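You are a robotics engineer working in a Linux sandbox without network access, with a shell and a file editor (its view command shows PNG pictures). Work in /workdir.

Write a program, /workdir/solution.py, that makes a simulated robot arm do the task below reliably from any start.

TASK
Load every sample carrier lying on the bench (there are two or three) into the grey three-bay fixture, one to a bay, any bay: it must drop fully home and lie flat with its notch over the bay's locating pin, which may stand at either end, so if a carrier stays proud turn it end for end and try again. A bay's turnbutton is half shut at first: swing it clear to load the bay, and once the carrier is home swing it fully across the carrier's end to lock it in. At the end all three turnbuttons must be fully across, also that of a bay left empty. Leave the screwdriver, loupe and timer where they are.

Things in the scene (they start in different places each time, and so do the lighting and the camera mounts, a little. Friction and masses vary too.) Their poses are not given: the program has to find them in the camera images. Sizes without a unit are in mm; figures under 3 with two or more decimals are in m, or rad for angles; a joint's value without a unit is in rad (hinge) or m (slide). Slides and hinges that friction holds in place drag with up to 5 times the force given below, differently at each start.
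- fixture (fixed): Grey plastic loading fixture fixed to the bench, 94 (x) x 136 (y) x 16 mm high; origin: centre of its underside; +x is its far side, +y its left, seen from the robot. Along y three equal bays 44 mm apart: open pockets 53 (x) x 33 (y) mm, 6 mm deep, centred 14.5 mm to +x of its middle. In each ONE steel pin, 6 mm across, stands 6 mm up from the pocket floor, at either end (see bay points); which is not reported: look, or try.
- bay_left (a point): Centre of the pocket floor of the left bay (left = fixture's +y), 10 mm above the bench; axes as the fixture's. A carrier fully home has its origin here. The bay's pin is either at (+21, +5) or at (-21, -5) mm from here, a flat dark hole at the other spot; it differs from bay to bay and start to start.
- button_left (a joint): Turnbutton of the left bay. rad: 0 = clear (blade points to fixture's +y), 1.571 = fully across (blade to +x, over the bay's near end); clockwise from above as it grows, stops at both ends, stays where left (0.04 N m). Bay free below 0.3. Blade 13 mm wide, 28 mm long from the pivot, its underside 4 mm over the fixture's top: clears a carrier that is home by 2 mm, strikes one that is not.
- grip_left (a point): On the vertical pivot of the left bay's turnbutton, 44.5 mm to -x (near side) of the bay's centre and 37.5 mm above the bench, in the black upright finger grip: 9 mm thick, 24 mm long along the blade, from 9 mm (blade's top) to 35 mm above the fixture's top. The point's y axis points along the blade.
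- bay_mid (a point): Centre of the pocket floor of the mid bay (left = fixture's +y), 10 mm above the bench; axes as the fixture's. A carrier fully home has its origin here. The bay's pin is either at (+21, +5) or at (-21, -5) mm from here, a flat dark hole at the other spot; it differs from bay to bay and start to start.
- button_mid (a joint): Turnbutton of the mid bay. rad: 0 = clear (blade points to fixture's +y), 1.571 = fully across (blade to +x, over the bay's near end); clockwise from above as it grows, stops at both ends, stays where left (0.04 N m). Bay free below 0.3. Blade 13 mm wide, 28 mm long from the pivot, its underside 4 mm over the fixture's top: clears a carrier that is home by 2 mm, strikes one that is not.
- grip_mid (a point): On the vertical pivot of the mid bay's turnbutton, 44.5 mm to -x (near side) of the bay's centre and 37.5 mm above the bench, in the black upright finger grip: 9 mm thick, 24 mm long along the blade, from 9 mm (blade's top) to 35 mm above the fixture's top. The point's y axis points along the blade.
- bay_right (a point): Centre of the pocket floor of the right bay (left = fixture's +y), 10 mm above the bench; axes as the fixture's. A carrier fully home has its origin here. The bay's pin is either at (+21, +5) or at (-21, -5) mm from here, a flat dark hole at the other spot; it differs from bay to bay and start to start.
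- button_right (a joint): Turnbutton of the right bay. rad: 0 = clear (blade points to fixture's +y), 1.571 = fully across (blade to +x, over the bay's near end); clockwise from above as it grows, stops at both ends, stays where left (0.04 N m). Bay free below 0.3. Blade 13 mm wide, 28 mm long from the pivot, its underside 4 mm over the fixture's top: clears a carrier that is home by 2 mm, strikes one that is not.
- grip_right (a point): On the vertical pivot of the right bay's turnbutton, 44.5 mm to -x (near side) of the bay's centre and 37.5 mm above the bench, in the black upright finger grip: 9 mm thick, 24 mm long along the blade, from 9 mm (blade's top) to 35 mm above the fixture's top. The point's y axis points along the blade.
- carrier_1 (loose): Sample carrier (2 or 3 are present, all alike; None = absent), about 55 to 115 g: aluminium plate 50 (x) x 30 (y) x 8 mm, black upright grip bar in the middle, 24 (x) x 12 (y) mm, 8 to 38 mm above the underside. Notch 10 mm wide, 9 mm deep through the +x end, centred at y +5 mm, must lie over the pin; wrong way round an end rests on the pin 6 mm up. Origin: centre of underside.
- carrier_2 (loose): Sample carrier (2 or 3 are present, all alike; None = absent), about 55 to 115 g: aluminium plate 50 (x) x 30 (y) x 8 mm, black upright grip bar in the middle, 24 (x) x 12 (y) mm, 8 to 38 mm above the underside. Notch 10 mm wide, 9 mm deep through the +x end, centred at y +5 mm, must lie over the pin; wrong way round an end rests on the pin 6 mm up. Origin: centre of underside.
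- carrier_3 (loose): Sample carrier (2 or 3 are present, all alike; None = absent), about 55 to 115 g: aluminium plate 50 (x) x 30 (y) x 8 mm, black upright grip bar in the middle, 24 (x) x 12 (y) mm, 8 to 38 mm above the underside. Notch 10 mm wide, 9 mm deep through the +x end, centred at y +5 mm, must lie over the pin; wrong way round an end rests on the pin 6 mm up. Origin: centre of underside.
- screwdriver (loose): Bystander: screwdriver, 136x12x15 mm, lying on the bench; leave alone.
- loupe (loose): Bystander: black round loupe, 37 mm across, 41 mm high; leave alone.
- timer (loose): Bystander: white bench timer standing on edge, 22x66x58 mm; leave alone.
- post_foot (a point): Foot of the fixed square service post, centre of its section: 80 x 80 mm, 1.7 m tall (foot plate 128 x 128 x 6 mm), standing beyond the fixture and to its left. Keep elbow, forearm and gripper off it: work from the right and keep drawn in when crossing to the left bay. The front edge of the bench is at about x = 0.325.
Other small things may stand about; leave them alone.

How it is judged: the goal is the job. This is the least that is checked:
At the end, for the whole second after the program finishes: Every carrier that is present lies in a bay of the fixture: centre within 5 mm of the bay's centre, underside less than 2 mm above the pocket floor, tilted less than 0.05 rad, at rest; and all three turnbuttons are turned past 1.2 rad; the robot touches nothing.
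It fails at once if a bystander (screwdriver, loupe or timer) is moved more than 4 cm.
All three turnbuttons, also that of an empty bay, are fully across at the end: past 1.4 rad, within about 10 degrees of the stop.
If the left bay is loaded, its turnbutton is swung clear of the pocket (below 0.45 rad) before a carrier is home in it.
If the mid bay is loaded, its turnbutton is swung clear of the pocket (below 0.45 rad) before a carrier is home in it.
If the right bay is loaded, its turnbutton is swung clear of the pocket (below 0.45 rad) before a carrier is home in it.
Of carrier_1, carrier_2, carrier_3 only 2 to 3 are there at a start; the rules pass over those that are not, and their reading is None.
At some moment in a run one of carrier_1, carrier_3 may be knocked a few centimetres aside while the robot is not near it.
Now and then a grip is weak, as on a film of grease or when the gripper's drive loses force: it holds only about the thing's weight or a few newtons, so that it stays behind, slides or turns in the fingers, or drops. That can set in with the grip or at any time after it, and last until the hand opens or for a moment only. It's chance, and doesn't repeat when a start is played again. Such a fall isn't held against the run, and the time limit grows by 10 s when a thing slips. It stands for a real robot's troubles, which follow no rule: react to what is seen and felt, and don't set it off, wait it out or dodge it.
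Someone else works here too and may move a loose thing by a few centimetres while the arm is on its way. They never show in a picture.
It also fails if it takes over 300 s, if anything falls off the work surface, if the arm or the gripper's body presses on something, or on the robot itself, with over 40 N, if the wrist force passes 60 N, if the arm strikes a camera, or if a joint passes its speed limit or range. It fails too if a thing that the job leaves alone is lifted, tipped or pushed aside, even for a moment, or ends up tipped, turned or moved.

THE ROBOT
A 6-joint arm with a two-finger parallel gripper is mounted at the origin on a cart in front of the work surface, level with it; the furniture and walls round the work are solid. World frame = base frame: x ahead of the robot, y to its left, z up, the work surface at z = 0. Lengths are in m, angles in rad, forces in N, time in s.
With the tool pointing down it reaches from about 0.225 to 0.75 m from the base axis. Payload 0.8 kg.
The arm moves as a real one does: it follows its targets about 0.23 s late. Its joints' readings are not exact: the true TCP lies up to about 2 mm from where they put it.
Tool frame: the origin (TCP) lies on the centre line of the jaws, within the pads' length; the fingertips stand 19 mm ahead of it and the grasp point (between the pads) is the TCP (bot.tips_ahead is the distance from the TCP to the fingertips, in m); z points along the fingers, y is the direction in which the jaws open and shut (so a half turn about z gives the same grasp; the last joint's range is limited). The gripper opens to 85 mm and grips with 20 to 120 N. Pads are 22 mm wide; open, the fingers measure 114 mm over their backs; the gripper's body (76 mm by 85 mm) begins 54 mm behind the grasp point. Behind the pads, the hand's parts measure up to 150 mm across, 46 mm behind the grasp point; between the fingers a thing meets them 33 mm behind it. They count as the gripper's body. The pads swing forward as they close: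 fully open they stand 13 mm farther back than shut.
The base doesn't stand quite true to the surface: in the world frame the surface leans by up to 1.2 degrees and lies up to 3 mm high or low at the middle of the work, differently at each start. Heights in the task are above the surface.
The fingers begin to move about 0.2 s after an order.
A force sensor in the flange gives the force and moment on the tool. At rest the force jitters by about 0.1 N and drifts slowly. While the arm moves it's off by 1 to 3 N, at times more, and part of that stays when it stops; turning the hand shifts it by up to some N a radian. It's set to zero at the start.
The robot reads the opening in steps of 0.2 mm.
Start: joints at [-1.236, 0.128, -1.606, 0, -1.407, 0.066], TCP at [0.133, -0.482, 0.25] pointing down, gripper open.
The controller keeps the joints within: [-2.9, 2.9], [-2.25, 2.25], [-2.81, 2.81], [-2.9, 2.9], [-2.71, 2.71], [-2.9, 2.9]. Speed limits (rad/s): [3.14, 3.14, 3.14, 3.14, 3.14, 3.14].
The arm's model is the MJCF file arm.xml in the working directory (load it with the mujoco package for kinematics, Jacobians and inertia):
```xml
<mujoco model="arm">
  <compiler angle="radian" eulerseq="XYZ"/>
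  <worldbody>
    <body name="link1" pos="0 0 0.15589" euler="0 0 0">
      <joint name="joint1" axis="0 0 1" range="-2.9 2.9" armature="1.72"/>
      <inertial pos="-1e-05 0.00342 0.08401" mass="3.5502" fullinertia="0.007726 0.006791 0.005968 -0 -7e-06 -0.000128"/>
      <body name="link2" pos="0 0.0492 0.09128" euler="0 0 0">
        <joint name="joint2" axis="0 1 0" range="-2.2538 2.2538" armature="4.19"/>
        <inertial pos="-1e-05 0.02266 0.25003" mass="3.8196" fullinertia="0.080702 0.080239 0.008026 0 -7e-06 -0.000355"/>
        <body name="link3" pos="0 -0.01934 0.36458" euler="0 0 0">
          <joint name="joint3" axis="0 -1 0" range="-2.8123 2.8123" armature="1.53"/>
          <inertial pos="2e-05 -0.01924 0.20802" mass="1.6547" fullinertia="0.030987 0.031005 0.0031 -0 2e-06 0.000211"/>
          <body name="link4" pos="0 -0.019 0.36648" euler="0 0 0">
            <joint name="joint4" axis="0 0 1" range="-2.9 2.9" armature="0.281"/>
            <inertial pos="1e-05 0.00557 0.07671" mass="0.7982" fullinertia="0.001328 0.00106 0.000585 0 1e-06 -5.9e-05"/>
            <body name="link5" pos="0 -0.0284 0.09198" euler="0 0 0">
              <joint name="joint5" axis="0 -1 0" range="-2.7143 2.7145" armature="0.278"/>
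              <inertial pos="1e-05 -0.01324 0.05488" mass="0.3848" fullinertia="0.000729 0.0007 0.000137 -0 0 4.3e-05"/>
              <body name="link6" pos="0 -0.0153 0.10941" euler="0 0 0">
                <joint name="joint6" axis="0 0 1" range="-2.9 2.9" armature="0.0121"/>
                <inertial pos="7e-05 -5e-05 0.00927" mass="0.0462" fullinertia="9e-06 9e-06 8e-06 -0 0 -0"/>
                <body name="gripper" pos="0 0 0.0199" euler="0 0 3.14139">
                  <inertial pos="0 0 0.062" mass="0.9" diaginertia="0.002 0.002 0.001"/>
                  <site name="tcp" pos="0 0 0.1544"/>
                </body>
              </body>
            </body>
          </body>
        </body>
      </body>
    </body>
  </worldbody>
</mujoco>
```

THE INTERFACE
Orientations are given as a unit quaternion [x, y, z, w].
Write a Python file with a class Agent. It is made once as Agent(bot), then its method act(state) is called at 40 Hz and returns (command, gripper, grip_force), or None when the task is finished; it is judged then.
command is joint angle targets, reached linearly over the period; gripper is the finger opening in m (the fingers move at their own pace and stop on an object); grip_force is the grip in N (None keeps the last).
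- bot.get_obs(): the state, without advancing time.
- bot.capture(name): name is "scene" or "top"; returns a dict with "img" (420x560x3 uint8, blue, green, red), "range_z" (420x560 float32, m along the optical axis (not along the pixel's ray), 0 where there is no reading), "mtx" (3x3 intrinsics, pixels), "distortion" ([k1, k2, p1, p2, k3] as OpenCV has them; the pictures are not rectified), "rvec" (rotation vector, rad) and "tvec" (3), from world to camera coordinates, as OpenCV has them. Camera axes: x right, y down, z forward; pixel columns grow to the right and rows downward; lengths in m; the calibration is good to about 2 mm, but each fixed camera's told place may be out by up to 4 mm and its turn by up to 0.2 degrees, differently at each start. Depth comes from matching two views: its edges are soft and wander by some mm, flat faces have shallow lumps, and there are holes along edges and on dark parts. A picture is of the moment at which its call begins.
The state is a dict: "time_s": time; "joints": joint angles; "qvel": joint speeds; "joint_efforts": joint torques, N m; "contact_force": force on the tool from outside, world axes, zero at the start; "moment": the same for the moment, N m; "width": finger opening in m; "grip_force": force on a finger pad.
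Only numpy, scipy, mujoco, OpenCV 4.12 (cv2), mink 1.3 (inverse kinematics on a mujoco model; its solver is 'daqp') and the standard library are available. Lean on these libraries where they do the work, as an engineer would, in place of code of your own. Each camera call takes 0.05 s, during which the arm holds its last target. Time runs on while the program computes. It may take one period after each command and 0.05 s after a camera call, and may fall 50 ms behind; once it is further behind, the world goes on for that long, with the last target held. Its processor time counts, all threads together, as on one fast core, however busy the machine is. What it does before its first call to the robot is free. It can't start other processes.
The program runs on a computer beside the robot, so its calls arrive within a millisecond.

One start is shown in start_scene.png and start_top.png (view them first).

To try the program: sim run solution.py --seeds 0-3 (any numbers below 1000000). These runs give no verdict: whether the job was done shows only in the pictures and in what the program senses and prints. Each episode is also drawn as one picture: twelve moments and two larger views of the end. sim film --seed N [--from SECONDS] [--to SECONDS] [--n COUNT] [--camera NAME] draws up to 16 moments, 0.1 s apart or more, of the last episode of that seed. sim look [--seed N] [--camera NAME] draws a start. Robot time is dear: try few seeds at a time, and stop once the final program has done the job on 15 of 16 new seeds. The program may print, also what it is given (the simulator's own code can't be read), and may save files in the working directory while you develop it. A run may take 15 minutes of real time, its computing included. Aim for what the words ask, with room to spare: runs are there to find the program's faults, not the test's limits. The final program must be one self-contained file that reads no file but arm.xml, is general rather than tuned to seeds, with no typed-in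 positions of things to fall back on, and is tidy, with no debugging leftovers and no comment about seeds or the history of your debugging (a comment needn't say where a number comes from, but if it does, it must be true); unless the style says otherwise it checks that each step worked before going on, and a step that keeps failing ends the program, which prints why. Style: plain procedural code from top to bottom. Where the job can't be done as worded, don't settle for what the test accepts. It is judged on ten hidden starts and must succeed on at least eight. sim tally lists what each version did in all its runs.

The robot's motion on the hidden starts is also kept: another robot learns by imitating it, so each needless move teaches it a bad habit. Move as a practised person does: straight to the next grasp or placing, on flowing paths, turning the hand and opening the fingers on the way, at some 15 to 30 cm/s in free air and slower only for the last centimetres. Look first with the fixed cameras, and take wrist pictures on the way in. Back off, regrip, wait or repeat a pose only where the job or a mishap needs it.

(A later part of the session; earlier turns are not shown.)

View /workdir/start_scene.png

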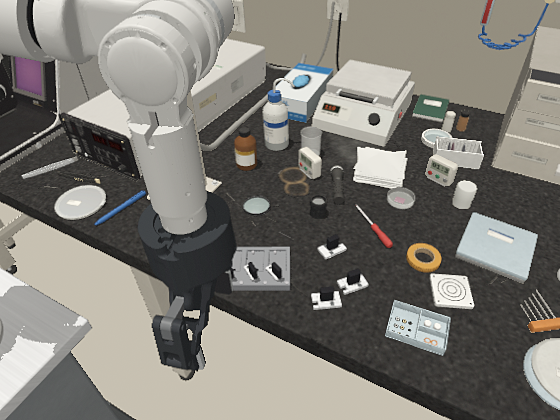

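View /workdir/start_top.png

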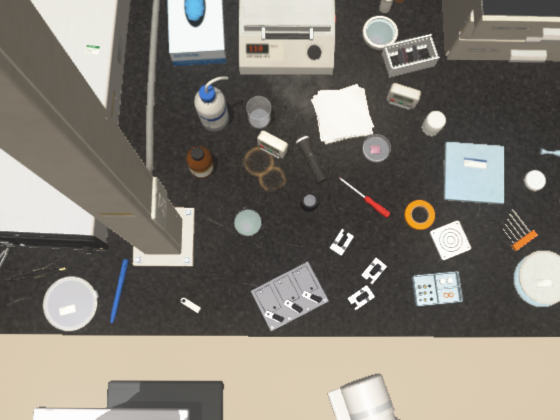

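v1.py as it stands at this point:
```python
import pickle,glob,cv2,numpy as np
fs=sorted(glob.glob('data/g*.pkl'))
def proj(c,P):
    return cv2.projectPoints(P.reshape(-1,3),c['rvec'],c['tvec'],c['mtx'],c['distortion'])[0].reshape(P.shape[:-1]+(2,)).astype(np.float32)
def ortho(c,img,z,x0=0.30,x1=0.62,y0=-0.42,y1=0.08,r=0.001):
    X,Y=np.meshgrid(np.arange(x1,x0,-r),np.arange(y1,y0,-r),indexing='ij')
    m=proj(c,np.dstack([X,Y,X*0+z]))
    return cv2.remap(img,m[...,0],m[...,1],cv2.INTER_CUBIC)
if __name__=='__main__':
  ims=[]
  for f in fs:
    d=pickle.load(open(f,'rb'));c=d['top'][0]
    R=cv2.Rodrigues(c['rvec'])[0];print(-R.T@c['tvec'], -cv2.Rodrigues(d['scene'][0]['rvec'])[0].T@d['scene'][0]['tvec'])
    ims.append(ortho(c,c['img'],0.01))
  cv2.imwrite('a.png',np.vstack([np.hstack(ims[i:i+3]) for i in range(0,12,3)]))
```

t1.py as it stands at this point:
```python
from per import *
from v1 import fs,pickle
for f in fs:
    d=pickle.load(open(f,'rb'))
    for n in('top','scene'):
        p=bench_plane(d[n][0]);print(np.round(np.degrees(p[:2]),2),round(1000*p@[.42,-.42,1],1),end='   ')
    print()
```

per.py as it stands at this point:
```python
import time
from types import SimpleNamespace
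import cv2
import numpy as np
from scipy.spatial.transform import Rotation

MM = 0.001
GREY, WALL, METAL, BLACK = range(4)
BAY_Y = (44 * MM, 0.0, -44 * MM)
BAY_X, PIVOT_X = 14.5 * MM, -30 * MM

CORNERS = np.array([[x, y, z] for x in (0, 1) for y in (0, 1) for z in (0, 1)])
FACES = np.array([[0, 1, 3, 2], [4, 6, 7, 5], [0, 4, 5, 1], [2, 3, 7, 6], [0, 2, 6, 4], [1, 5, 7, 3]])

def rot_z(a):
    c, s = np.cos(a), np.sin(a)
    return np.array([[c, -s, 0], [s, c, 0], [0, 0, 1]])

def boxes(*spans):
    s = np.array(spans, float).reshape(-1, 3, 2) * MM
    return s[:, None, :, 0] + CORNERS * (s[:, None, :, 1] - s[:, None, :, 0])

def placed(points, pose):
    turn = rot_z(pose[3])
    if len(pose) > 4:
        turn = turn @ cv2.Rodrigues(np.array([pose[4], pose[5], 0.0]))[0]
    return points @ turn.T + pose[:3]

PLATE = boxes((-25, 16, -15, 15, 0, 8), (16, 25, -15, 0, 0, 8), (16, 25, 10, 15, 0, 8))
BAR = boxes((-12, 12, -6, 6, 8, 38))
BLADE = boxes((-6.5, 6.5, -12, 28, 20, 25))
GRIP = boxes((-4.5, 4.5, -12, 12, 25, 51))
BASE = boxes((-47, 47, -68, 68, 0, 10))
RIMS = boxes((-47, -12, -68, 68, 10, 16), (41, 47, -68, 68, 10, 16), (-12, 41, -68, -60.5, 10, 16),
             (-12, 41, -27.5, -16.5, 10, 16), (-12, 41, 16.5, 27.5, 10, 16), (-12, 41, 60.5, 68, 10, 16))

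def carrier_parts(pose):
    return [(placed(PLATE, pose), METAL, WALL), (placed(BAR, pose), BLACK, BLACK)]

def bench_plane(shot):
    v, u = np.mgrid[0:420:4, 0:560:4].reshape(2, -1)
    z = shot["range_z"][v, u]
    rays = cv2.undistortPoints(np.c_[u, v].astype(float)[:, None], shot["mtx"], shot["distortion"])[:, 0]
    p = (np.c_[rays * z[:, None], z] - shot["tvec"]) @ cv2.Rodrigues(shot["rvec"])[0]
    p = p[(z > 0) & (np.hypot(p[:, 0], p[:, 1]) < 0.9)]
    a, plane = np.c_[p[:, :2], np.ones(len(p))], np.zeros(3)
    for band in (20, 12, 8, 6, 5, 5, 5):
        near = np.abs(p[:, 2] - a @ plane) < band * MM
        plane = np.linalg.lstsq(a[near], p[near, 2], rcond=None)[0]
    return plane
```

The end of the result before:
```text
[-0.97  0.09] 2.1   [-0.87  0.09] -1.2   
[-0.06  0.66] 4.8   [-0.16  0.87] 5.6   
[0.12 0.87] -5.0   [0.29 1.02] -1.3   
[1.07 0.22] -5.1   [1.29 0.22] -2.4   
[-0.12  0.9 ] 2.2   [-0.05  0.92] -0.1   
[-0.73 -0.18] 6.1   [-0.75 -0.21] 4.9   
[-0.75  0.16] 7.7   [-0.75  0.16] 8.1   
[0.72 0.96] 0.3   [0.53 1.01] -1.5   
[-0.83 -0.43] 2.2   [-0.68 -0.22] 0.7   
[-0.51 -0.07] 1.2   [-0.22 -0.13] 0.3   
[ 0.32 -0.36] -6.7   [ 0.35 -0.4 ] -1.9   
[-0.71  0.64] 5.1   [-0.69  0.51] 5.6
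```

```bash
cd /workdir; cat >> per.py <<'E'

def plane_axes(plane):
    return cv2.Rodrigues(np.array([plane[1], -plane[0], 0.0]))[0]

def make_view(shot, plane, shift=np.zeros(3)):
    turn = cv2.Rodrigues(shot["rvec"])[0]
    axes = turn @ plane_axes(plane)
    origin = turn @ [0, 0, plane[2]] + shot["tvec"] + axes @ shift
    return SimpleNamespace(grey=cv2.cvtColor(shot["img"], cv2.COLOR_BGR2GRAY).astype(np.float32), axes=axes, origin=origin,
                           eye=-axes.T @ origin, mtx=shot["mtx"], distortion=shot["distortion"])

def project(view, points):
    p = points @ view.axes.T + view.origin
    n = p[..., :2] / p[..., 2:]
    n = n * (1 + view.distortion[0] * (n * n).sum(-1, keepdims=True))
    return n * view.mtx.diagonal()[:2] + view.mtx[:2, 2]

def window(view, points, margin):
    px = project(view, points.reshape(-1, 3))
    lo = np.clip(np.floor(px.min(0)).astype(int) - margin, 0, [556, 416])
    hi = np.clip(np.ceil(px.max(0)).astype(int) + margin + 1, lo + 4, [560, 420])
    return lo, hi

FINE = 4
INK = np.eye(4, dtype=int) * 255

def render(view, parts, lo, hi):
    canvas = np.zeros(((hi[1] - lo[1]) * FINE, (hi[0] - lo[0]) * FINE, 4), np.uint8)
    for solid, top, side in parts:
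        px = np.rint(((project(view, solid) - lo + 0.5) * FINE - 0.5) * 16).astype(np.int32)
        if top != side:
            for box in px:
                cv2.fillConvexPoly(canvas, cv2.convexHull(box), INK[side].tolist(), cv2.LINE_8, 4)
        for box in px:
            cv2.fillConvexPoly(canvas, cv2.convexHull(box if top == side else box[1::2].copy()), INK[top].tolist(), cv2.LINE_8, 4)
    small = cv2.resize(canvas, tuple(hi - lo), interpolation=cv2.INTER_AREA).astype(np.float32) / 255
    return cv2.GaussianBlur(small, (3, 3), 0.6)

def fixture_parts(pose, angles):
    parts = [(placed(BASE, pose), GREY, WALL), (placed(RIMS, pose), GREY, WALL)]
    knobs = [np.r_[placed(np.array([PIVOT_X, y, 0]), pose), pose[3] - a] for y, a in zip(BAY_Y, angles)]
    parts += [(placed(BLADE, k), METAL, WALL) for k in knobs]
    return parts + [(placed(GRIP, k), BLACK, BLACK) for k in knobs]

def fit(view, model, x, steps, lo, hi, rounds=6):
    seen = cv2.GaussianBlur(view.grey[lo[1]:hi[1], lo[0]:hi[0]], (3, 3), 0.5).ravel()
    x = np.array(x, float)
    draw = lambda x: render(view, model(x), lo, hi).reshape(-1, 4)
    weight = np.ones_like(seen)
    for i in range(rounds + 1):
        a = np.c_[draw(x), np.ones_like(seen)]
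        tones = np.linalg.lstsq(a * weight[:, None], seen * weight, rcond=1e-3)[0]
        miss = seen - a @ tones
        if i == rounds: break
        weight = 1 / np.sqrt(1 + (miss / 30) ** 2)
        jac = np.array([(draw(x + d) - draw(x - d)) @ tones[:4] / 2 for d in np.diag(steps)]).T
        move = np.clip(np.linalg.lstsq(jac * weight[:, None], miss * weight, rcond=None)[0], -3, 3)
        x += move * steps
    return x, 1 - miss.var() / seen.var(), tones, (seen, a @ tones)

def overhead(view, height, cell=2*MM):
    xs, ys = np.arange(0.25, 0.75, cell), np.arange(-0.75, 0.2, cell)
    grid = np.dstack([*np.meshgrid(xs, ys, indexing="ij"), np.full((len(xs), len(ys)), height)])
    px = project(view, grid).astype(np.float32)
    return cv2.remap(view.grey, px, None, cv2.INTER_LINEAR), grid

def find_fixture(view):
    img, grid = overhead(view, 16 * MM)
    bright = (img > 1.6 * np.percentile(img[img > 0], 35)).astype(np.uint8)
    best = None
    for outline in cv2.findContours(bright, cv2.RETR_LIST, cv2.CHAIN_APPROX_SIMPLE)[0]:
        (c, r), (w, h), deg = cv2.minAreaRect(outline)
        if abs(min(w, h) * 2 - 94) > 10 or abs(max(w, h) * 2 - 136) > 10: continue
        yaw = np.radians(-deg if w > h else 90 - deg)
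        yaw = (yaw + np.pi / 2) % np.pi - np.pi / 2
        x = [grid[0, 0, 0] + r * 2 * MM, grid[0, 0, 1] + c * 2 * MM, yaw, .75, .75, .75]
        model = lambda x: fixture_parts(np.r_[x[:2], 0, x[2]], x[3:])
        lo, hi = window(view, placed(BASE, np.r_[x[:2], 0, x[2]]), 5)
        out = fit(view, model, x, [MM, MM, .015, .1, .1, .1], lo, hi)
        if best is None or out[1] > best[1]: best = (*out, hi - lo)
    return best
E
cat > t1.py <<'E'
from per import *
from v1 import fs,pickle
rows=[];tex=[]
for f in fs:
    d=pickle.load(open(f,'rb'))
    v=make_view(d['top'][0],bench_plane(d['top'][0]))
    t=time.process_time();x,s,tones,(a,b),sz=find_fixture(v);print(x.round(4),round(s,3),tones.round(),time.process_time()-t)
    rows.append(cv2.resize(np.hstack([k.reshape(sz[::-1]) for k in(a,b,128+a-b)]),(810,260),interpolation=0))
    g=np.dstack([*np.meshgrid(np.arange(.06,-.06,-.0002),np.arange(.08,-.08,-.0002),indexing='ij'),np.full((600,800),.016)])
    tex.append(cv2.remap(v.grey,project(v,placed(g,np.r_[x[:2],0,x[2]])).astype('f'),None,cv2.INTER_CUBIC))
cv2.imwrite('a.png',np.vstack([np.hstack(rows[i:i+2]) for i in range(0,8,2)]))
cv2.imwrite('b.png',np.mean(tex,0))
E
python t1.py
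```

View /workdir/a.png

View /workdir/b.png

```text
[ 0.382  -0.3566  0.5333  0.7761  0.4677  0.8239] 0.858 [ 114. -191.  158.   -1.   51.] 0.18270371099999994
[ 0.3894 -0.3816  0.2542  0.8405  0.6396  0.4702] 0.963 [106.  -1. 194.   4.  49.] 0.11176803099999999
[ 0.3843 -0.3801  0.2801  0.5177  0.9489  0.8024] 0.943 [107.  18. 180.   0.  48.] 0.19015456000000008
[ 0.3778 -0.3864  0.4249  0.652   0.4553  0.8635] 0.854 [157. -43. 185.  23.  51.] 0.11431663099999989
[ 0.3882 -0.3657  0.3338  0.8918  0.3723  0.7238] 0.976 [151. -63. 181.  17.  55.] 0.1949707319999998
[ 0.3874 -0.3735  0.2711  0.7672  0.8429  1.0489] 0.976 [141. -76. 186.   7.  56.] 0.11949963800000019
[ 0.3859 -0.3812  0.3635  0.8133  0.6456  0.6911] 0.971 [ 124. -107.  160.   10.   61.] 0.11249359000000014
[ 0.3882 -0.3627  0.3198  0.7341  0.5557  0.3963] 0.975 [126. -91. 176.  13.  51.] 0.11451451300000004
[ 0.3958 -0.3798  0.4782  0.6685  0.8265  0.7329] 0.963 [ 151. -145.  173.    8.   47.] 0.11453334300000018
[ 0.3806 -0.3613  0.4863  0.8196  0.5326  0.4807] 0.848 [163.   3. 188.  15.  54.] 0.11461881000000007
[ 0.3727 -0.376   0.2598  0.741   0.6179  0.4783] 0.926 [ 96. -87. 177.  -0.  47.] 0.114262101
[ 0.3923 -0.3818  0.2915  0.4835  0.5425  0.9863] 0.969 [120. -70. 159.  12.  61.] 0.10700118300000039
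[ WARN:0@1.543] global loadsave.cpp:1063 imwrite_ Unsupported depth image for selected encoder is fallbacked to CV_8U.
```

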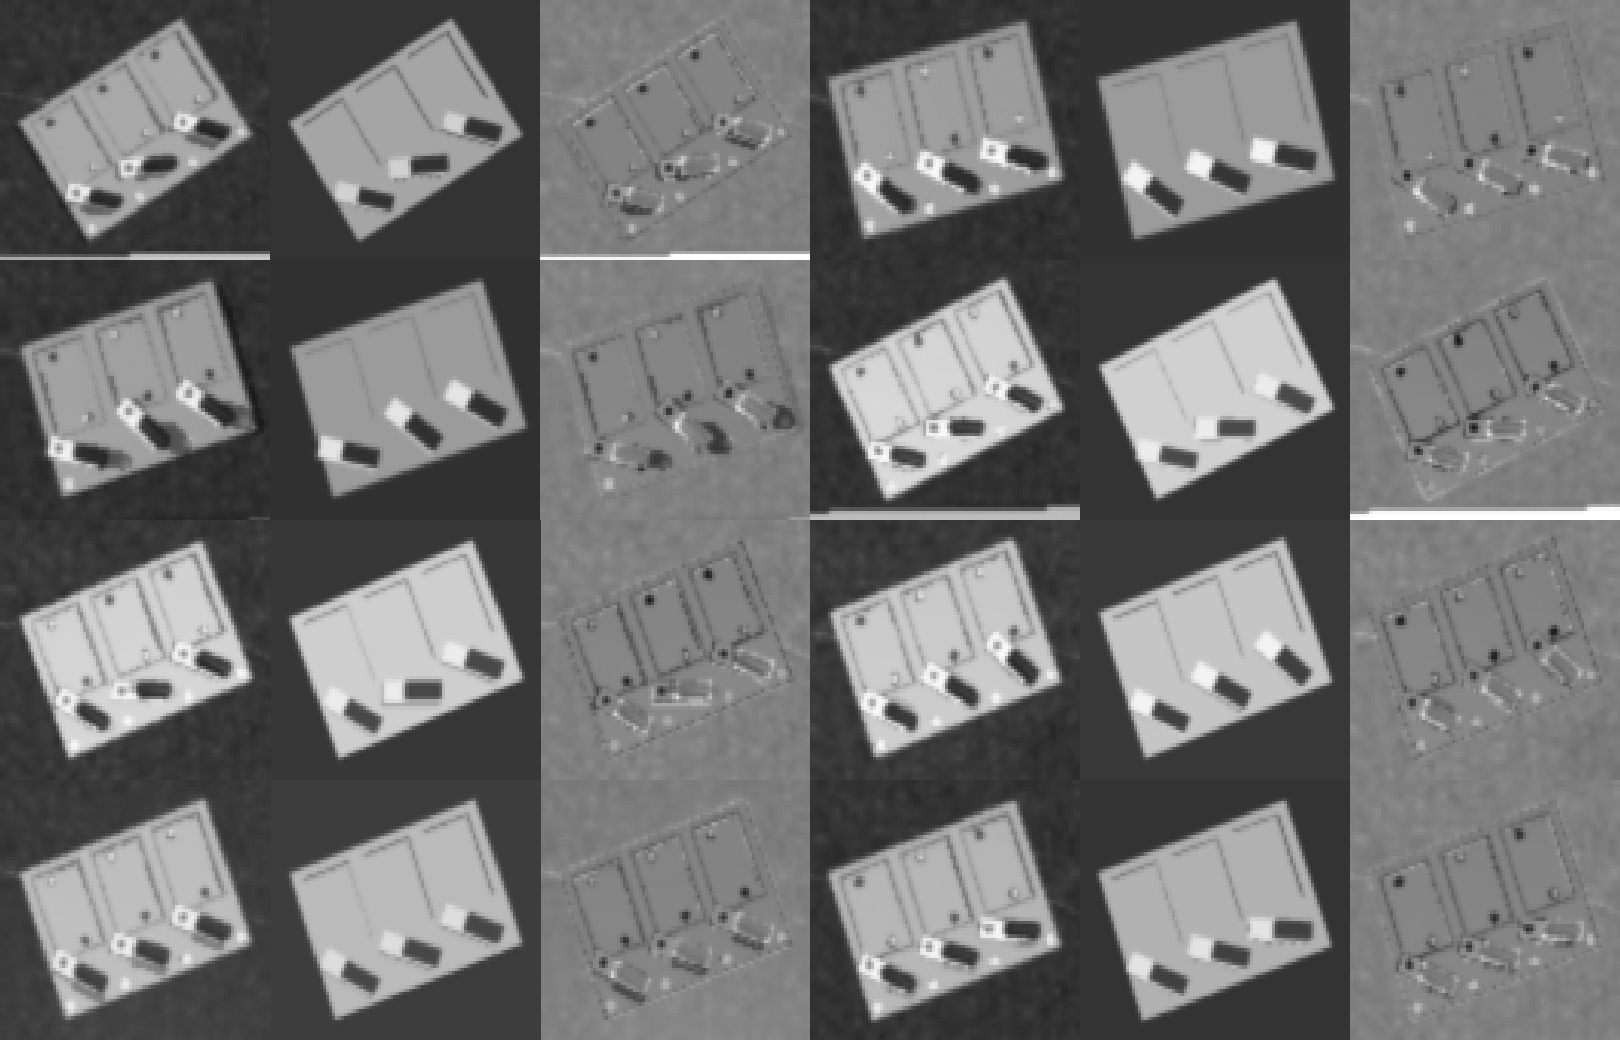

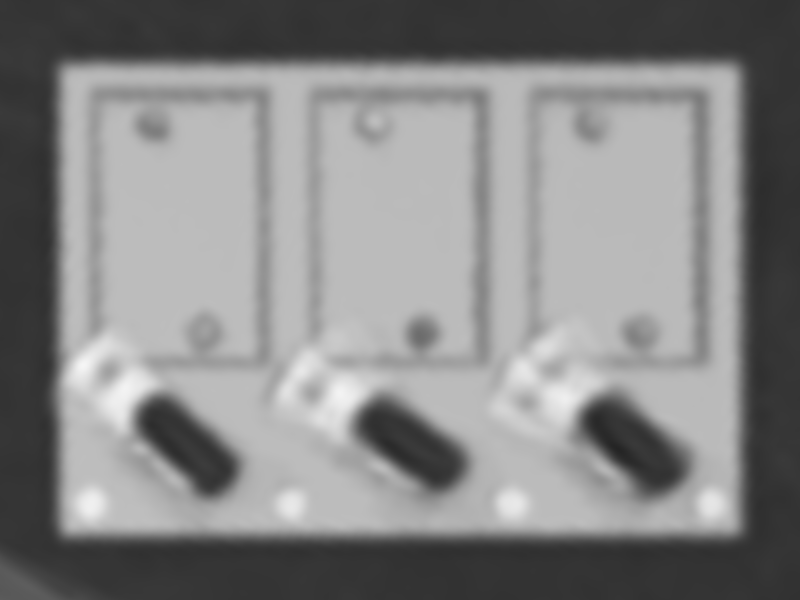

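```bash
cd /workdir; python - <<'E'
s=open('per.py').read()
s=s.replace("BLADE = boxes((-6.5, 6.5, -12, 28","BLADE = boxes((-6.5, 6.5, -7, 28").replace("(-4.5, 4.5, -12, 12, 25, 51)","(-4.5, 4.5, -11, 11, 25, 51)")
s=s.replace("""    weight = np.ones_like(seen)
    for i in range(rounds + 1):
        a = np.c_[draw(x), np.ones_like(seen)]
""","""    weight = None
    for i in range(rounds + 1):
        a = np.c_[draw(x), np.ones_like(seen)]
        used = cv2.dilate(a[:, :4].sum(1).reshape((hi - lo)[::-1]), np.ones((5, 5))).ravel() > 0.3
        if weight is None: weight = used * 1.0
""").replace("weight = 1 / np","weight = used / np").replace("miss.var() / seen.var()","miss[used].var() / seen[used].var()")
s+='''
def find_carriers(view, centre, reach):
    lo, hi = window(view, centre + reach * (2 * CORNERS - 1) * [1, 1, 0], 0)
    img = view.grey[lo[1]:hi[1], lo[0]:hi[0]]
    t_lo, t_hi = window(view, centre + (2 * CORNERS - 1) * [.03, .03, 0], 1)
    yaws = np.arange(24) * np.pi / 12
    scores = []
    for yaw in yaws:
        t = render(view, carrier_parts(np.r_[centre, yaw]), t_lo, t_hi) @ np.float32([0, .4, 1, -.1])
        scores.append(cv2.matchTemplate(img, t, cv2.TM_CCOEFF_NORMED))
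    scores = np.array(scores)
    best = scores.max(0)
    peaks = np.argwhere((best > 0.55) & (best == cv2.dilate(best, np.ones((11, 11)))))
    found = []
    for r, c in peaks:
        px = project(view, centre) - t_lo + lo + [c, r]
        ray = view.axes.T @ np.r_[cv2.undistortPoints(px[None, None], view.mtx, view.distortion)[0, 0], 1]
        at = view.eye - ray * view.eye[2] / ray[2]
        w_lo, w_hi = window(view, at + (2 * CORNERS - 1) * [.03, .03, 0], 4)
        yaw = yaws[scores[:, r, c].argmax()]
        fits = [fit(view, lambda x: carrier_parts(np.r_[x[:2], 0, x[2]]), np.r_[at[:2], a], [MM, MM, .04], w_lo, w_hi, 4) for a in (yaw, yaw + np.pi)]
        fits.sort(key=lambda f: -f[1])
        found.append((*fits[0], w_hi - w_lo, fits[1][1], best[r, c]))
    return found
'''
open('per.py','w').write(s)
E
cat > t1.py <<'E'
from per import *
from v1 import fs,pickle
np.set_printoptions(suppress=True,linewidth=200)
rows=[];tex=[]
for f in fs:
    d=pickle.load(open(f,'rb'))
    v=make_view(d['top'][0],bench_plane(d['top'][0]));v2=make_view(d['scene'][0],bench_plane(d['scene'][0]))
    x,s,tones,(a,b),sz=find_fixture(v);print(x.round(4),round(s,3),tones.round())
    P=np.r_[x[:2],0,x[2]]
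    for y in BAY_Y:
        o=[]
        for sg in (1,-1):
            p=placed(np.array([[BAY_X+sg*.021,y+sg*.005,z] for z in(.010,.016)]),P)
            o.append([int(cv2.getRectSubPix(v.grey,(1,1),tuple(q))[0,0]/(tones[0]+tones[4])*100) for q in project(v,p)])
        print('  pin',o,end='')
    print()
    for vv,cen,reach in((v,np.r_[x[:2],0],.33),(v2,np.array([.44,-.51,0]),.12)):
      t=time.process_time();F=find_carriers(vv,cen,reach);print(' t',time.process_time()-t)
      for c,s,tones,(a,b),sz,s2,ncc in F:
        print('    ',c.round(4),np.round([s,s2,ncc],3),tones.round())
        if s>.7:
          rows.append(cv2.resize(np.hstack([k.reshape(sz[::-1]) for k in(a,b)]),(320,160),interpolation=0))
          g=np.dstack([*np.meshgrid(np.arange(.04,-.04,-.0002),np.arange(.04,-.04,-.0002),indexing='ij'),np.full((400,400),.008)])
          if vv is v: tex.append(cv2.remap(v.grey,project(v,placed(g,np.r_[c[:2],0,c[2]])).astype('f'),None,cv2.INTER_CUBIC))
cv2.imwrite('a.png',np.vstack([np.hstack(rows[i:i+5]) for i in range(0,40,5)]))
cv2.imwrite('b.png',np.mean(tex,0))
E
python t1.py
```

View /workdir/a.png

View /workdir/b.png

```text
[ 0.382  -0.3567  0.5327  0.7829  0.47    0.8323] 0.924 [ 114. -204.  154.   -5.   52.]
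  pin [[50, 50], [112, 116]]  pin [[49, 50], [114, 116]]  pin [[50, 51], [117, 116]]
 t 0.21339159600000002
     [ 0.659  -0.1755  5.4971] [0.4   0.31  0.587] [ 0. 25. 40. 11. 51.]
     [ 0.5753 -0.0781  3.1805] [0.307 0.284 0.61 ] [  0.  36.  16.  65. 124.]
     [ 0.5444 -0.1397  0.0188] [0.412 0.352 0.561] [  0. 181. 121. 124. 104.]
     [ 0.5394 -0.273   2.3389] [0.342 0.34  0.577] [  0.  53.  35.  40. 144.]
     [ 0.4978 -0.4886  4.8893] [0.87  0.642 0.907] [  0.  30. 182.  -2.  51.]
     [ 0.4588 -0.0541  1.3485] [0.472 0.412 0.565] [  0. 193. 132. 139.  92.]
     [ 0.4491 -0.5427  3.0419] [0.851 0.555 0.857] [  0. -35. 180.  -7.  53.]
     [ 0.3779 -0.5113  4.2923] [0.855 0.589 0.87 ] [  0. -43. 184.  -4.  51.]
 t 0.04583644199999992
     [ 0.5034 -0.493   4.8907] [0.899 0.818 0.854] [  0.  63. 164. -20.  54.]
     [ 0.4556 -0.5476  3.0409] [0.889 0.803 0.88 ] [  0.  84. 163. -16.  53.]
     [ 0.3835 -0.5164  4.2866] [0.837 0.679 0.851] [  0.  55. 162. -18.  54.]
[ 0.3894 -0.3816  0.2539  0.8405  0.6342  0.4637] 0.921 [105.  -2. 192.   2.  49.]
  pin [[52, 54], [133, 128]]  pin [[124, 131], [49, 51]]  pin [[43, 46], [128, 127]]
 t 0.19462502400000004
     [ 0.6638 -0.1687  1.088 ] [0.443 0.33  0.654] [ 0. 52. 43.  9. 52.]
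     [ 0.5851 -0.0868  3.1901] [0.27  0.253 0.587] [  0.  21.  10.  52. 116.]
     [ 0.5444 -0.2768  5.7424] [0.406 0.379 0.573] [  0.  29.  39.  47. 133.]
     [ 0.5104 -0.4817  4.4491] [0.916 0.659 0.937] [  0. 155. 199.   5.  48.]
     [ 0.4434 -0.548   0.2197] [0.911 0.689 0.919] [  0. 115. 199.   5.  49.]
     [ 0.3817 -0.519   0.8042] [0.936 0.701 0.95 ] [  0. 141. 201.   9.  47.]
     [ 0.3708 -0.1601  7.2786] [0.264 0.189 0.556] [ 0. 23. 13. 66. 47.]
 t 0.03908505600000001
     [ 0.5038 -0.4839  4.422 ] [0.886 0.775 0.865] [  0.  72. 181. -15.  64.]
     [ 0.4378 -0.5498  0.2212] [0.869 0.764 0.891] [  0.  88. 177. -11.  64.]
     [ 0.3751 -0.5211  0.804 ] [0.867 0.685 0.841] [  0.  52. 173. -11.  68.]
[ 0.3843 -0.38    0.2796  0.515   0.9447  0.8074] 0.878 [108.  26. 180.  -1.  47.]
  pin [[47, 52], [123, 126]]  pin [[122, 123], [47, 51]]  pin [[119, 124], [44, 51]]
 t 0.18308907099999994
     [ 0.6653 -0.165   1.0549] [0.363 0.292 0.619] [ 0. 18. 36.  8. 50.]
     [ 0.5888 -0.0797  3.1666] [0.24  0.223 0.61 ] [ 0. 14. 10. 50. 86.]
     [ 0.5528 -0.1429  0.028 ] [0.41  0.315 0.56 ] [  0. 197. 149. 155.  69.]
     [ 0.5473 -0.2738  5.4973] [0.398 0.362 0.603] [  0.  45.  44.  45. 132.]
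     [ 0.5063 -0.4832  0.1841] [0.844 0.62  0.87 ] [  0. 119. 184.   2.  47.]
     [ 0.4515 -0.5437  2.1054] [0.79  0.582 0.88 ] [  0. 182. 173.  -4.  47.]
     [ 0.3711 -0.1594  7.2994] [0.277 0.22  0.566] [ 0. -0. 15. 66. 47.]
 t 0.03231024699999985
     [ 0.4988 -0.4801  0.196 ] [0.784 0.707 0.835] [  0.  85. 175. -16.  52.]
     [ 0.4442 -0.5399  2.1186] [0.793 0.696 0.889] [  0.  77. 167. -16.  53.]
[ 0.3778 -0.3864  0.4244  0.652   0.4486  0.8348] 0.939 [154. -54. 178.  15.  55.]
  pin [[53, 55], [101, 103]]  pin [[52, 50], [97, 99]]  pin [[94, 96], [55, 57]]
 t 0.20631236899999994
     [ 0.6598 -0.1727  1.2281] [0.454 0.308 0.631] [ 0. 11. 40.  7. 52.]
     [ 0.5782 -0.0843  3.1909] [0.257 0.245 0.617] [  0.  26.  14.  59. 107.]
     [ 0.5476 -0.1479  0.0021] [0.406 0.377 0.572] [  0. 215. 148. 150.  83.]
     [ 0.5438 -0.2794  5.503 ] [0.388 0.377 0.573] [  0.  85.  42.  47. 131.]
     [ 0.4488 -0.5501  0.4583] [0.923 0.651 0.918] [  0.  32. 197.  28.  50.]
     [ 0.384  -0.5324  5.9198] [0.9   0.622 0.913] [  0.  -8. 198.  32.  50.]
     [ 0.3665 -0.1628  7.2805] [0.48  0.316 0.555] [  0.  51.  12. 134.  48.]
     [ 0.1335 -0.1032  1.5965] [0.507 0.478 0.573] [  0. 152. 130. 133. 120.]
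 t 0.035226600999999746
     [ 0.4474 -0.5461  0.4481] [0.862 0.716 0.772] [  0.  69. 170. -10.  54.]
     [ 0.3831 -0.5287  5.932 ] [0.888 0.804 0.827] [  0.  62. 169. -15.  58.]
[ 0.3882 -0.3656  0.334   0.8762  0.3605  0.7093] 0.945 [151. -59. 175.  11.  54.]
  pin [[104, 109], [57, 55]]  pin [[50, 55], [109, 110]]  pin [[51, 53], [108, 108]]
 t 0.1999354900000001
     [ 0.5845 -0.0858  3.1777] [0.319 0.283 0.611] [ 0. 30. 18. 80. 94.]
     [ 0.5461 -0.1468  0.0145] [0.441 0.379 0.581] [  0. 169. 140. 144.  75.]
     [ 0.5401 -0.2779  5.9733] [0.317 0.306 0.585] [  0.  41.  31.  31. 145.]
     [ 0.4938 -0.5002  3.6741] [0.916 0.662 0.907] [  0.  10. 191.  16.  55.]
     [ 0.4494 -0.5545  2.7802] [0.86  0.633 0.855] [  0.  97. 185.  19.  52.]
     [ 0.3721 -0.5277  2.8221] [0.878 0.612 0.906] [  0.  25. 189.  23.  53.]
     [ 0.3658 -0.162   7.3079] [0.322 0.215 0.572] [ 0. -4. 14. 74. 53.]
 t 0.04518475199999994
     [ 0.4974 -0.5006  3.6716] [0.863 0.739 0.868] [  0.  74. 181. -17.  51.]
     [ 0.4514 -0.5549  2.8024] [0.88  0.776 0.828] [  0.  35. 180. -19.  53.]
     [ 0.3743 -0.5287  2.8448] [0.868 0.755 0.911] [  0.  38. 179. -18.  54.]
[ 0.3874 -0.3735  0.2711  0.7813  0.8385  1.0473] 0.947 [140. -74. 184.   2.  57.]
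  pin [[48, 48], [113, 114]]  pin [[113, 113], [47, 47]]  pin [[114, 111], [45, 44]]
 t 0.20333375399999998
     [ 0.6548 -0.17    1.204 ] [0.405 0.282 0.568] [ 0.  6. 35. 11. 55.]
     [ 0.5736 -0.0833  3.1598] [0.287 0.273 0.619] [ 0. 20. 26. 57. 92.]
     [ 0.5377 -0.2767  5.7712] [0.293 0.28  0.599] [  0.  48.  29.  29. 153.]
     [ 0.543  -0.1456  0.0243] [0.408 0.352 0.559] [  0. 182. 145. 149.  74.]
     [ 0.4451 -0.5549  0.0375] [0.904 0.643 0.922] [  0.  88. 195.   9.  54.]
     [ 0.3715 -0.525   0.842 ] [0.934 0.686 0.92 ] [  0.  41. 194.  12.  57.]
     [ 0.3624 -0.1604  7.3151] [0.449 0.23  0.566] [  0.  -9.  12. 102.  55.]
 t 0.03697362300000018
     [ 0.4492 -0.5556  0.0439] [0.906 0.817 0.892] [  0.  78. 174. -10.  49.]
     [ 0.3745 -0.5268  0.8486] [0.885 0.678 0.894] [  0.  38. 170. -12.  54.]
[ 0.3859 -0.3813  0.3634  0.8249  0.6283  0.6952] 0.937 [ 122. -108.  158.    4.   64.]
  pin [[108, 112], [54, 55]]  pin [[111, 113], [54, 55]]  pin [[114, 113], [51, 55]]
 t 0.20680423800000014
     [ 0.6613 -0.1706  1.2151] [0.397 0.287 0.576] [ 0. 26. 29.  9. 50.]
     [ 0.5831 -0.0791  3.1729] [0.282 0.271 0.626] [ 0. 21. 18. 59. 91.]
     [ 0.548  -0.1467  0.0271] [0.4   0.337 0.569] [  0. 152. 120. 123.  75.]
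     [ 0.5429 -0.2782  5.9775] [0.316 0.305 0.574] [  0.  45.  28.  27. 132.]
     [ 0.463  -0.0609  7.8272] [0.393 0.323 0.575] [  0. 165. 115. 118.  80.]
     [ 0.4538 -0.5598  2.9595] [0.913 0.624 0.898] [  0. -11. 176.  12.  57.]
     [ 0.3838 -0.5225  3.8602] [0.942 0.661 0.911] [  0. -51. 175.   9.  60.]
     [ 0.3676 -0.1634  7.2723] [0.278 0.182 0.555] [ 0. -4. 12. 57. 53.]
 t 0.032634097999999945
     [ 0.4531 -0.558   2.9677] [0.889 0.786 0.868] [  0.  53. 174.  -8.  49.]
     [ 0.3832 -0.5211  3.8423] [0.868 0.673 0.863] [  0.  38. 169.  -7.  51.]
[ 0.3883 -0.3627  0.3197  0.724   0.5463  0.3875] 0.94 [ 124. -103.  172.    7.   53.]
  pin [[49, 51], [110, 113]]  pin [[110, 115], [51, 51]]  pin [[54, 54], [108, 115]]
 t 0.22035313400000023
     [ 0.6605 -0.1697  1.2112] [0.403 0.225 0.55 ] [ 0. -5. 30.  7. 49.]
     [ 0.5776 -0.0864  3.1856] [0.307 0.275 0.622] [ 0. 24. 22. 64. 89.]
     [ 0.5485 -0.1442  0.0159] [0.374 0.331 0.565] [  0. 179. 139. 144.  75.]
     [ 0.5433 -0.2764  2.3533] [0.254 0.247 0.574] [  0.  41.  23.  25. 149.]
     [ 0.492  -0.4835  2.5411] [0.899 0.644 0.922] [  0.  55. 193.  18.  50.]
     [ 0.4637 -0.0589  7.8307] [0.358 0.35  0.574] [  0. 191. 143. 144.  74.]
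     [ 0.4547 -0.5492  1.7862] [0.883 0.643 0.928] [  0.  34. 196.  19.  51.]
     [ 0.3708 -0.5133  0.0809] [0.912 0.62  0.873] [  0. -45. 193.  15.  52.]
     [ 0.3673 -0.1601  7.2885] [0.484 0.268 0.556] [  0.  10.  11. 122.  49.]
 t 0.04374879999999948
     [ 0.4879 -0.4838  2.5731] [0.898 0.785 0.808] [  0.  49. 182. -18.  61.]
     [ 0.45   -0.5495  1.7833] [0.918 0.78  0.926] [  0.  48. 183. -16.  59.]
     [ 0.3659 -0.5141  0.0889] [0.856 0.755 0.871] [  0.  31. 180. -12.  60.]
[ 0.3958 -0.3798  0.4791  0.653   0.8118  0.7342] 0.913 [ 148. -148.  170.    0.   50.]
  pin [[96, 105], [50, 50]]  pin [[94, 104], [52, 50]]  pin [[52, 52], [93, 104]]
 t 0.22210746599999975
     [ 0.666  -0.1692  1.1819] [0.455 0.284 0.562] [ 0.  3. 37.  7. 43.]
     [ 0.5952 -0.08    3.175 ] [0.285 0.268 0.615] [ 0. 24. 15. 61. 85.]
     [ 0.5529 -0.1439  0.0259] [0.41  0.371 0.552] [  0. 181. 133. 137.  68.]
     [ 0.5479 -0.2752  5.993 ] [0.315 0.283 0.593] [  0.  40.  30.  30. 134.]
     [ 0.5142 -0.5002  3.2076] [0.905 0.611 0.897] [  0. -21. 190.  15.  46.]
     [ 0.4689 -0.058   7.8193] [0.364 0.343 0.568] [  0. 178. 122. 124.  79.]
     [ 0.4523 -0.5427  3.6108] [0.918 0.638 0.926] [  0.  -7. 189.   9.  47.]
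     [ 0.3733 -0.1592  7.2686] [0.251 0.199 0.57 ] [ 0. 10. 14. 59. 45.]
     [ 0.3855 -0.5274  4.8597] [0.851 0.574 0.867] [  0. -27. 192.  11.  45.]
 t 0.04179536799999983
     [ 0.5104 -0.4986  3.2308] [0.881 0.798 0.78 ] [  0.  79. 181. -13.  46.]
     [ 0.4473 -0.5417  3.6009] [0.862 0.712 0.865] [  0.  57. 178. -14.  46.]
     [ 0.3802 -0.5265  4.8341] [0.874 0.711 0.804] [  0.  53. 183. -14.  46.]
[ 0.3806 -0.3613  0.4861  0.8165  0.521   0.4703] 0.954 [159.  -4. 183.   7.  58.]
  pin [[104, 105], [50, 50]]  pin [[106, 107], [41, 46]]  pin [[103, 105], [51, 51]]
 t 0.2160911479999994
     [ 0.6605 -0.1697  1.0977] [0.407 0.3   0.596] [ 0. 27. 35. 11. 53.]
     [ 0.5871 -0.088   3.166 ] [0.314 0.3   0.577] [ 0. 29. 22. 63. 89.]
     [ 0.5406 -0.2798  5.7403] [0.287 0.287 0.597] [  0.  41.  28.  29. 145.]
     [ 0.5465 -0.1463  0.0282] [0.41  0.365 0.562] [  0. 179. 141. 146.  72.]
     [ 0.5033 -0.4844  0.5773] [0.933 0.708 0.901] [  0.  71. 195.  14.  54.]
     [ 0.4615 -0.0575  1.291 ] [0.417 0.386 0.574] [  0. 202. 127. 132.  86.]
     [ 0.3705 -0.5331  0.6504] [0.941 0.684 0.882] [  0.  75. 195.  18.  53.]
     [ 0.3684 -0.1636  4.2101] [0.198 0.176 0.572] [  0. -43.  43.  24.  51.]
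 t 0.031571485999999815
     [ 0.5115 -0.4813  0.5665] [0.839 0.705 0.869] [  0. 146. 168. -13.  52.]
     [ 0.3755 -0.5315  0.6383] [0.844 0.668 0.854] [  0.  63. 173. -12.  53.]
[ 0.3727 -0.376   0.26    0.7304  0.6141  0.4779] 0.871 [ 96. -85. 179.  -2.  46.]
  pin [[138, 153], [47, 48]]  pin [[137, 149], [40, 43]]  pin [[142, 153], [47, 46]]
 t 0.21561777900000045
     [ 0.6566 -0.1689  1.1231] [0.448 0.327 0.624] [ 0. 51. 41.  5. 47.]
     [ 0.5839 -0.0818  3.1837] [0.253 0.233 0.606] [ 0. 28. 12. 57. 96.]
     [ 0.5423 -0.1457  0.0258] [0.416 0.359 0.551] [  0. 188. 149. 153.  76.]
     [ 0.5392 -0.2767  4.7053] [0.345 0.279 0.586] [  0.  43.  33.  42. 144.]
     [ 0.4894 -0.4835  1.0746] [0.836 0.618 0.901] [  0.  35. 182.  -2.  47.]
     [ 0.458  -0.0593  7.836 ] [0.382 0.362 0.579] [  0. 201. 138. 140.  87.]
     [ 0.4341 -0.5547  3.4461] [0.881 0.578 0.875] [  0.  85. 193.   1.  46.]
     [ 0.378  -0.5238  1.9913] [0.829 0.581 0.824] [  0. 124. 188.   6.  44.]
     [ 0.3623 -0.1606  7.2528] [0.289 0.188 0.551] [ 0. 20. 11. 63. 48.]
 t 0.04325063000000018
     [ 0.49   -0.4829  1.0571] [0.832 0.737 0.855] [  0. 102. 134. -12.  48.]
     [ 0.4344 -0.5536  3.4434] [0.864 0.696 0.702] [  0. 106. 171.  -3.  44.]
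     [ 0.3782 -0.5225  1.9908] [0.855 0.732 0.792] [  0. 102. 176.  -4.  43.]
[ 0.3923 -0.3818  0.292   0.4771  0.5337  0.974 ] 0.926 [119. -85. 153.   7.  63.]
  pin [[52, 53], [105, 105]]  pin [[103, 105], [51, 51]]  pin [[52, 52], [106, 110]]
 t 0.1998551200000005
     [ 0.6617 -0.1755  5.2274] [0.408 0.36  0.654] [ 0. 66. 40. 14. 58.]
     [ 0.5797 -0.0838  3.1989] [0.31  0.288 0.581] [  0.  30.  15.  55. 134.]
     [ 0.5415 -0.2765  5.7481] [0.363 0.355 0.591] [  0.  55.  38.  40. 139.]
     [ 0.4951 -0.4934  6.1175] [0.845 0.608 0.876] [  0. 117. 187.   5.  56.]
     [ 0.4501 -0.5506  0.6294] [0.924 0.645 0.877] [  0.   1. 193.   5.  59.]
     [ 0.3772 -0.5247  4.9034] [0.902 0.661 0.922] [  0.  37. 188.  12.  61.]
     [ 0.367  -0.1595  7.2797] [0.378 0.211 0.57 ] [ 0.  2. 11. 81. 58.]
 t 0.04266455999999952
     [ 0.4965 -0.4932  6.136 ] [0.894 0.837 0.838] [  0. 122. 163. -11.  58.]
     [ 0.4507 -0.5514  0.6314] [0.88  0.722 0.825] [  0.  93. 161. -10.  57.]
     [ 0.3769 -0.5252  4.9049] [0.911 0.804 0.898] [  0.  91. 167.  -8.  57.]
[ WARN:0@3.116] global loadsave.cpp:1063 imwrite_ Unsupported depth image for selected encoder is fallbacked to CV_8U.
```

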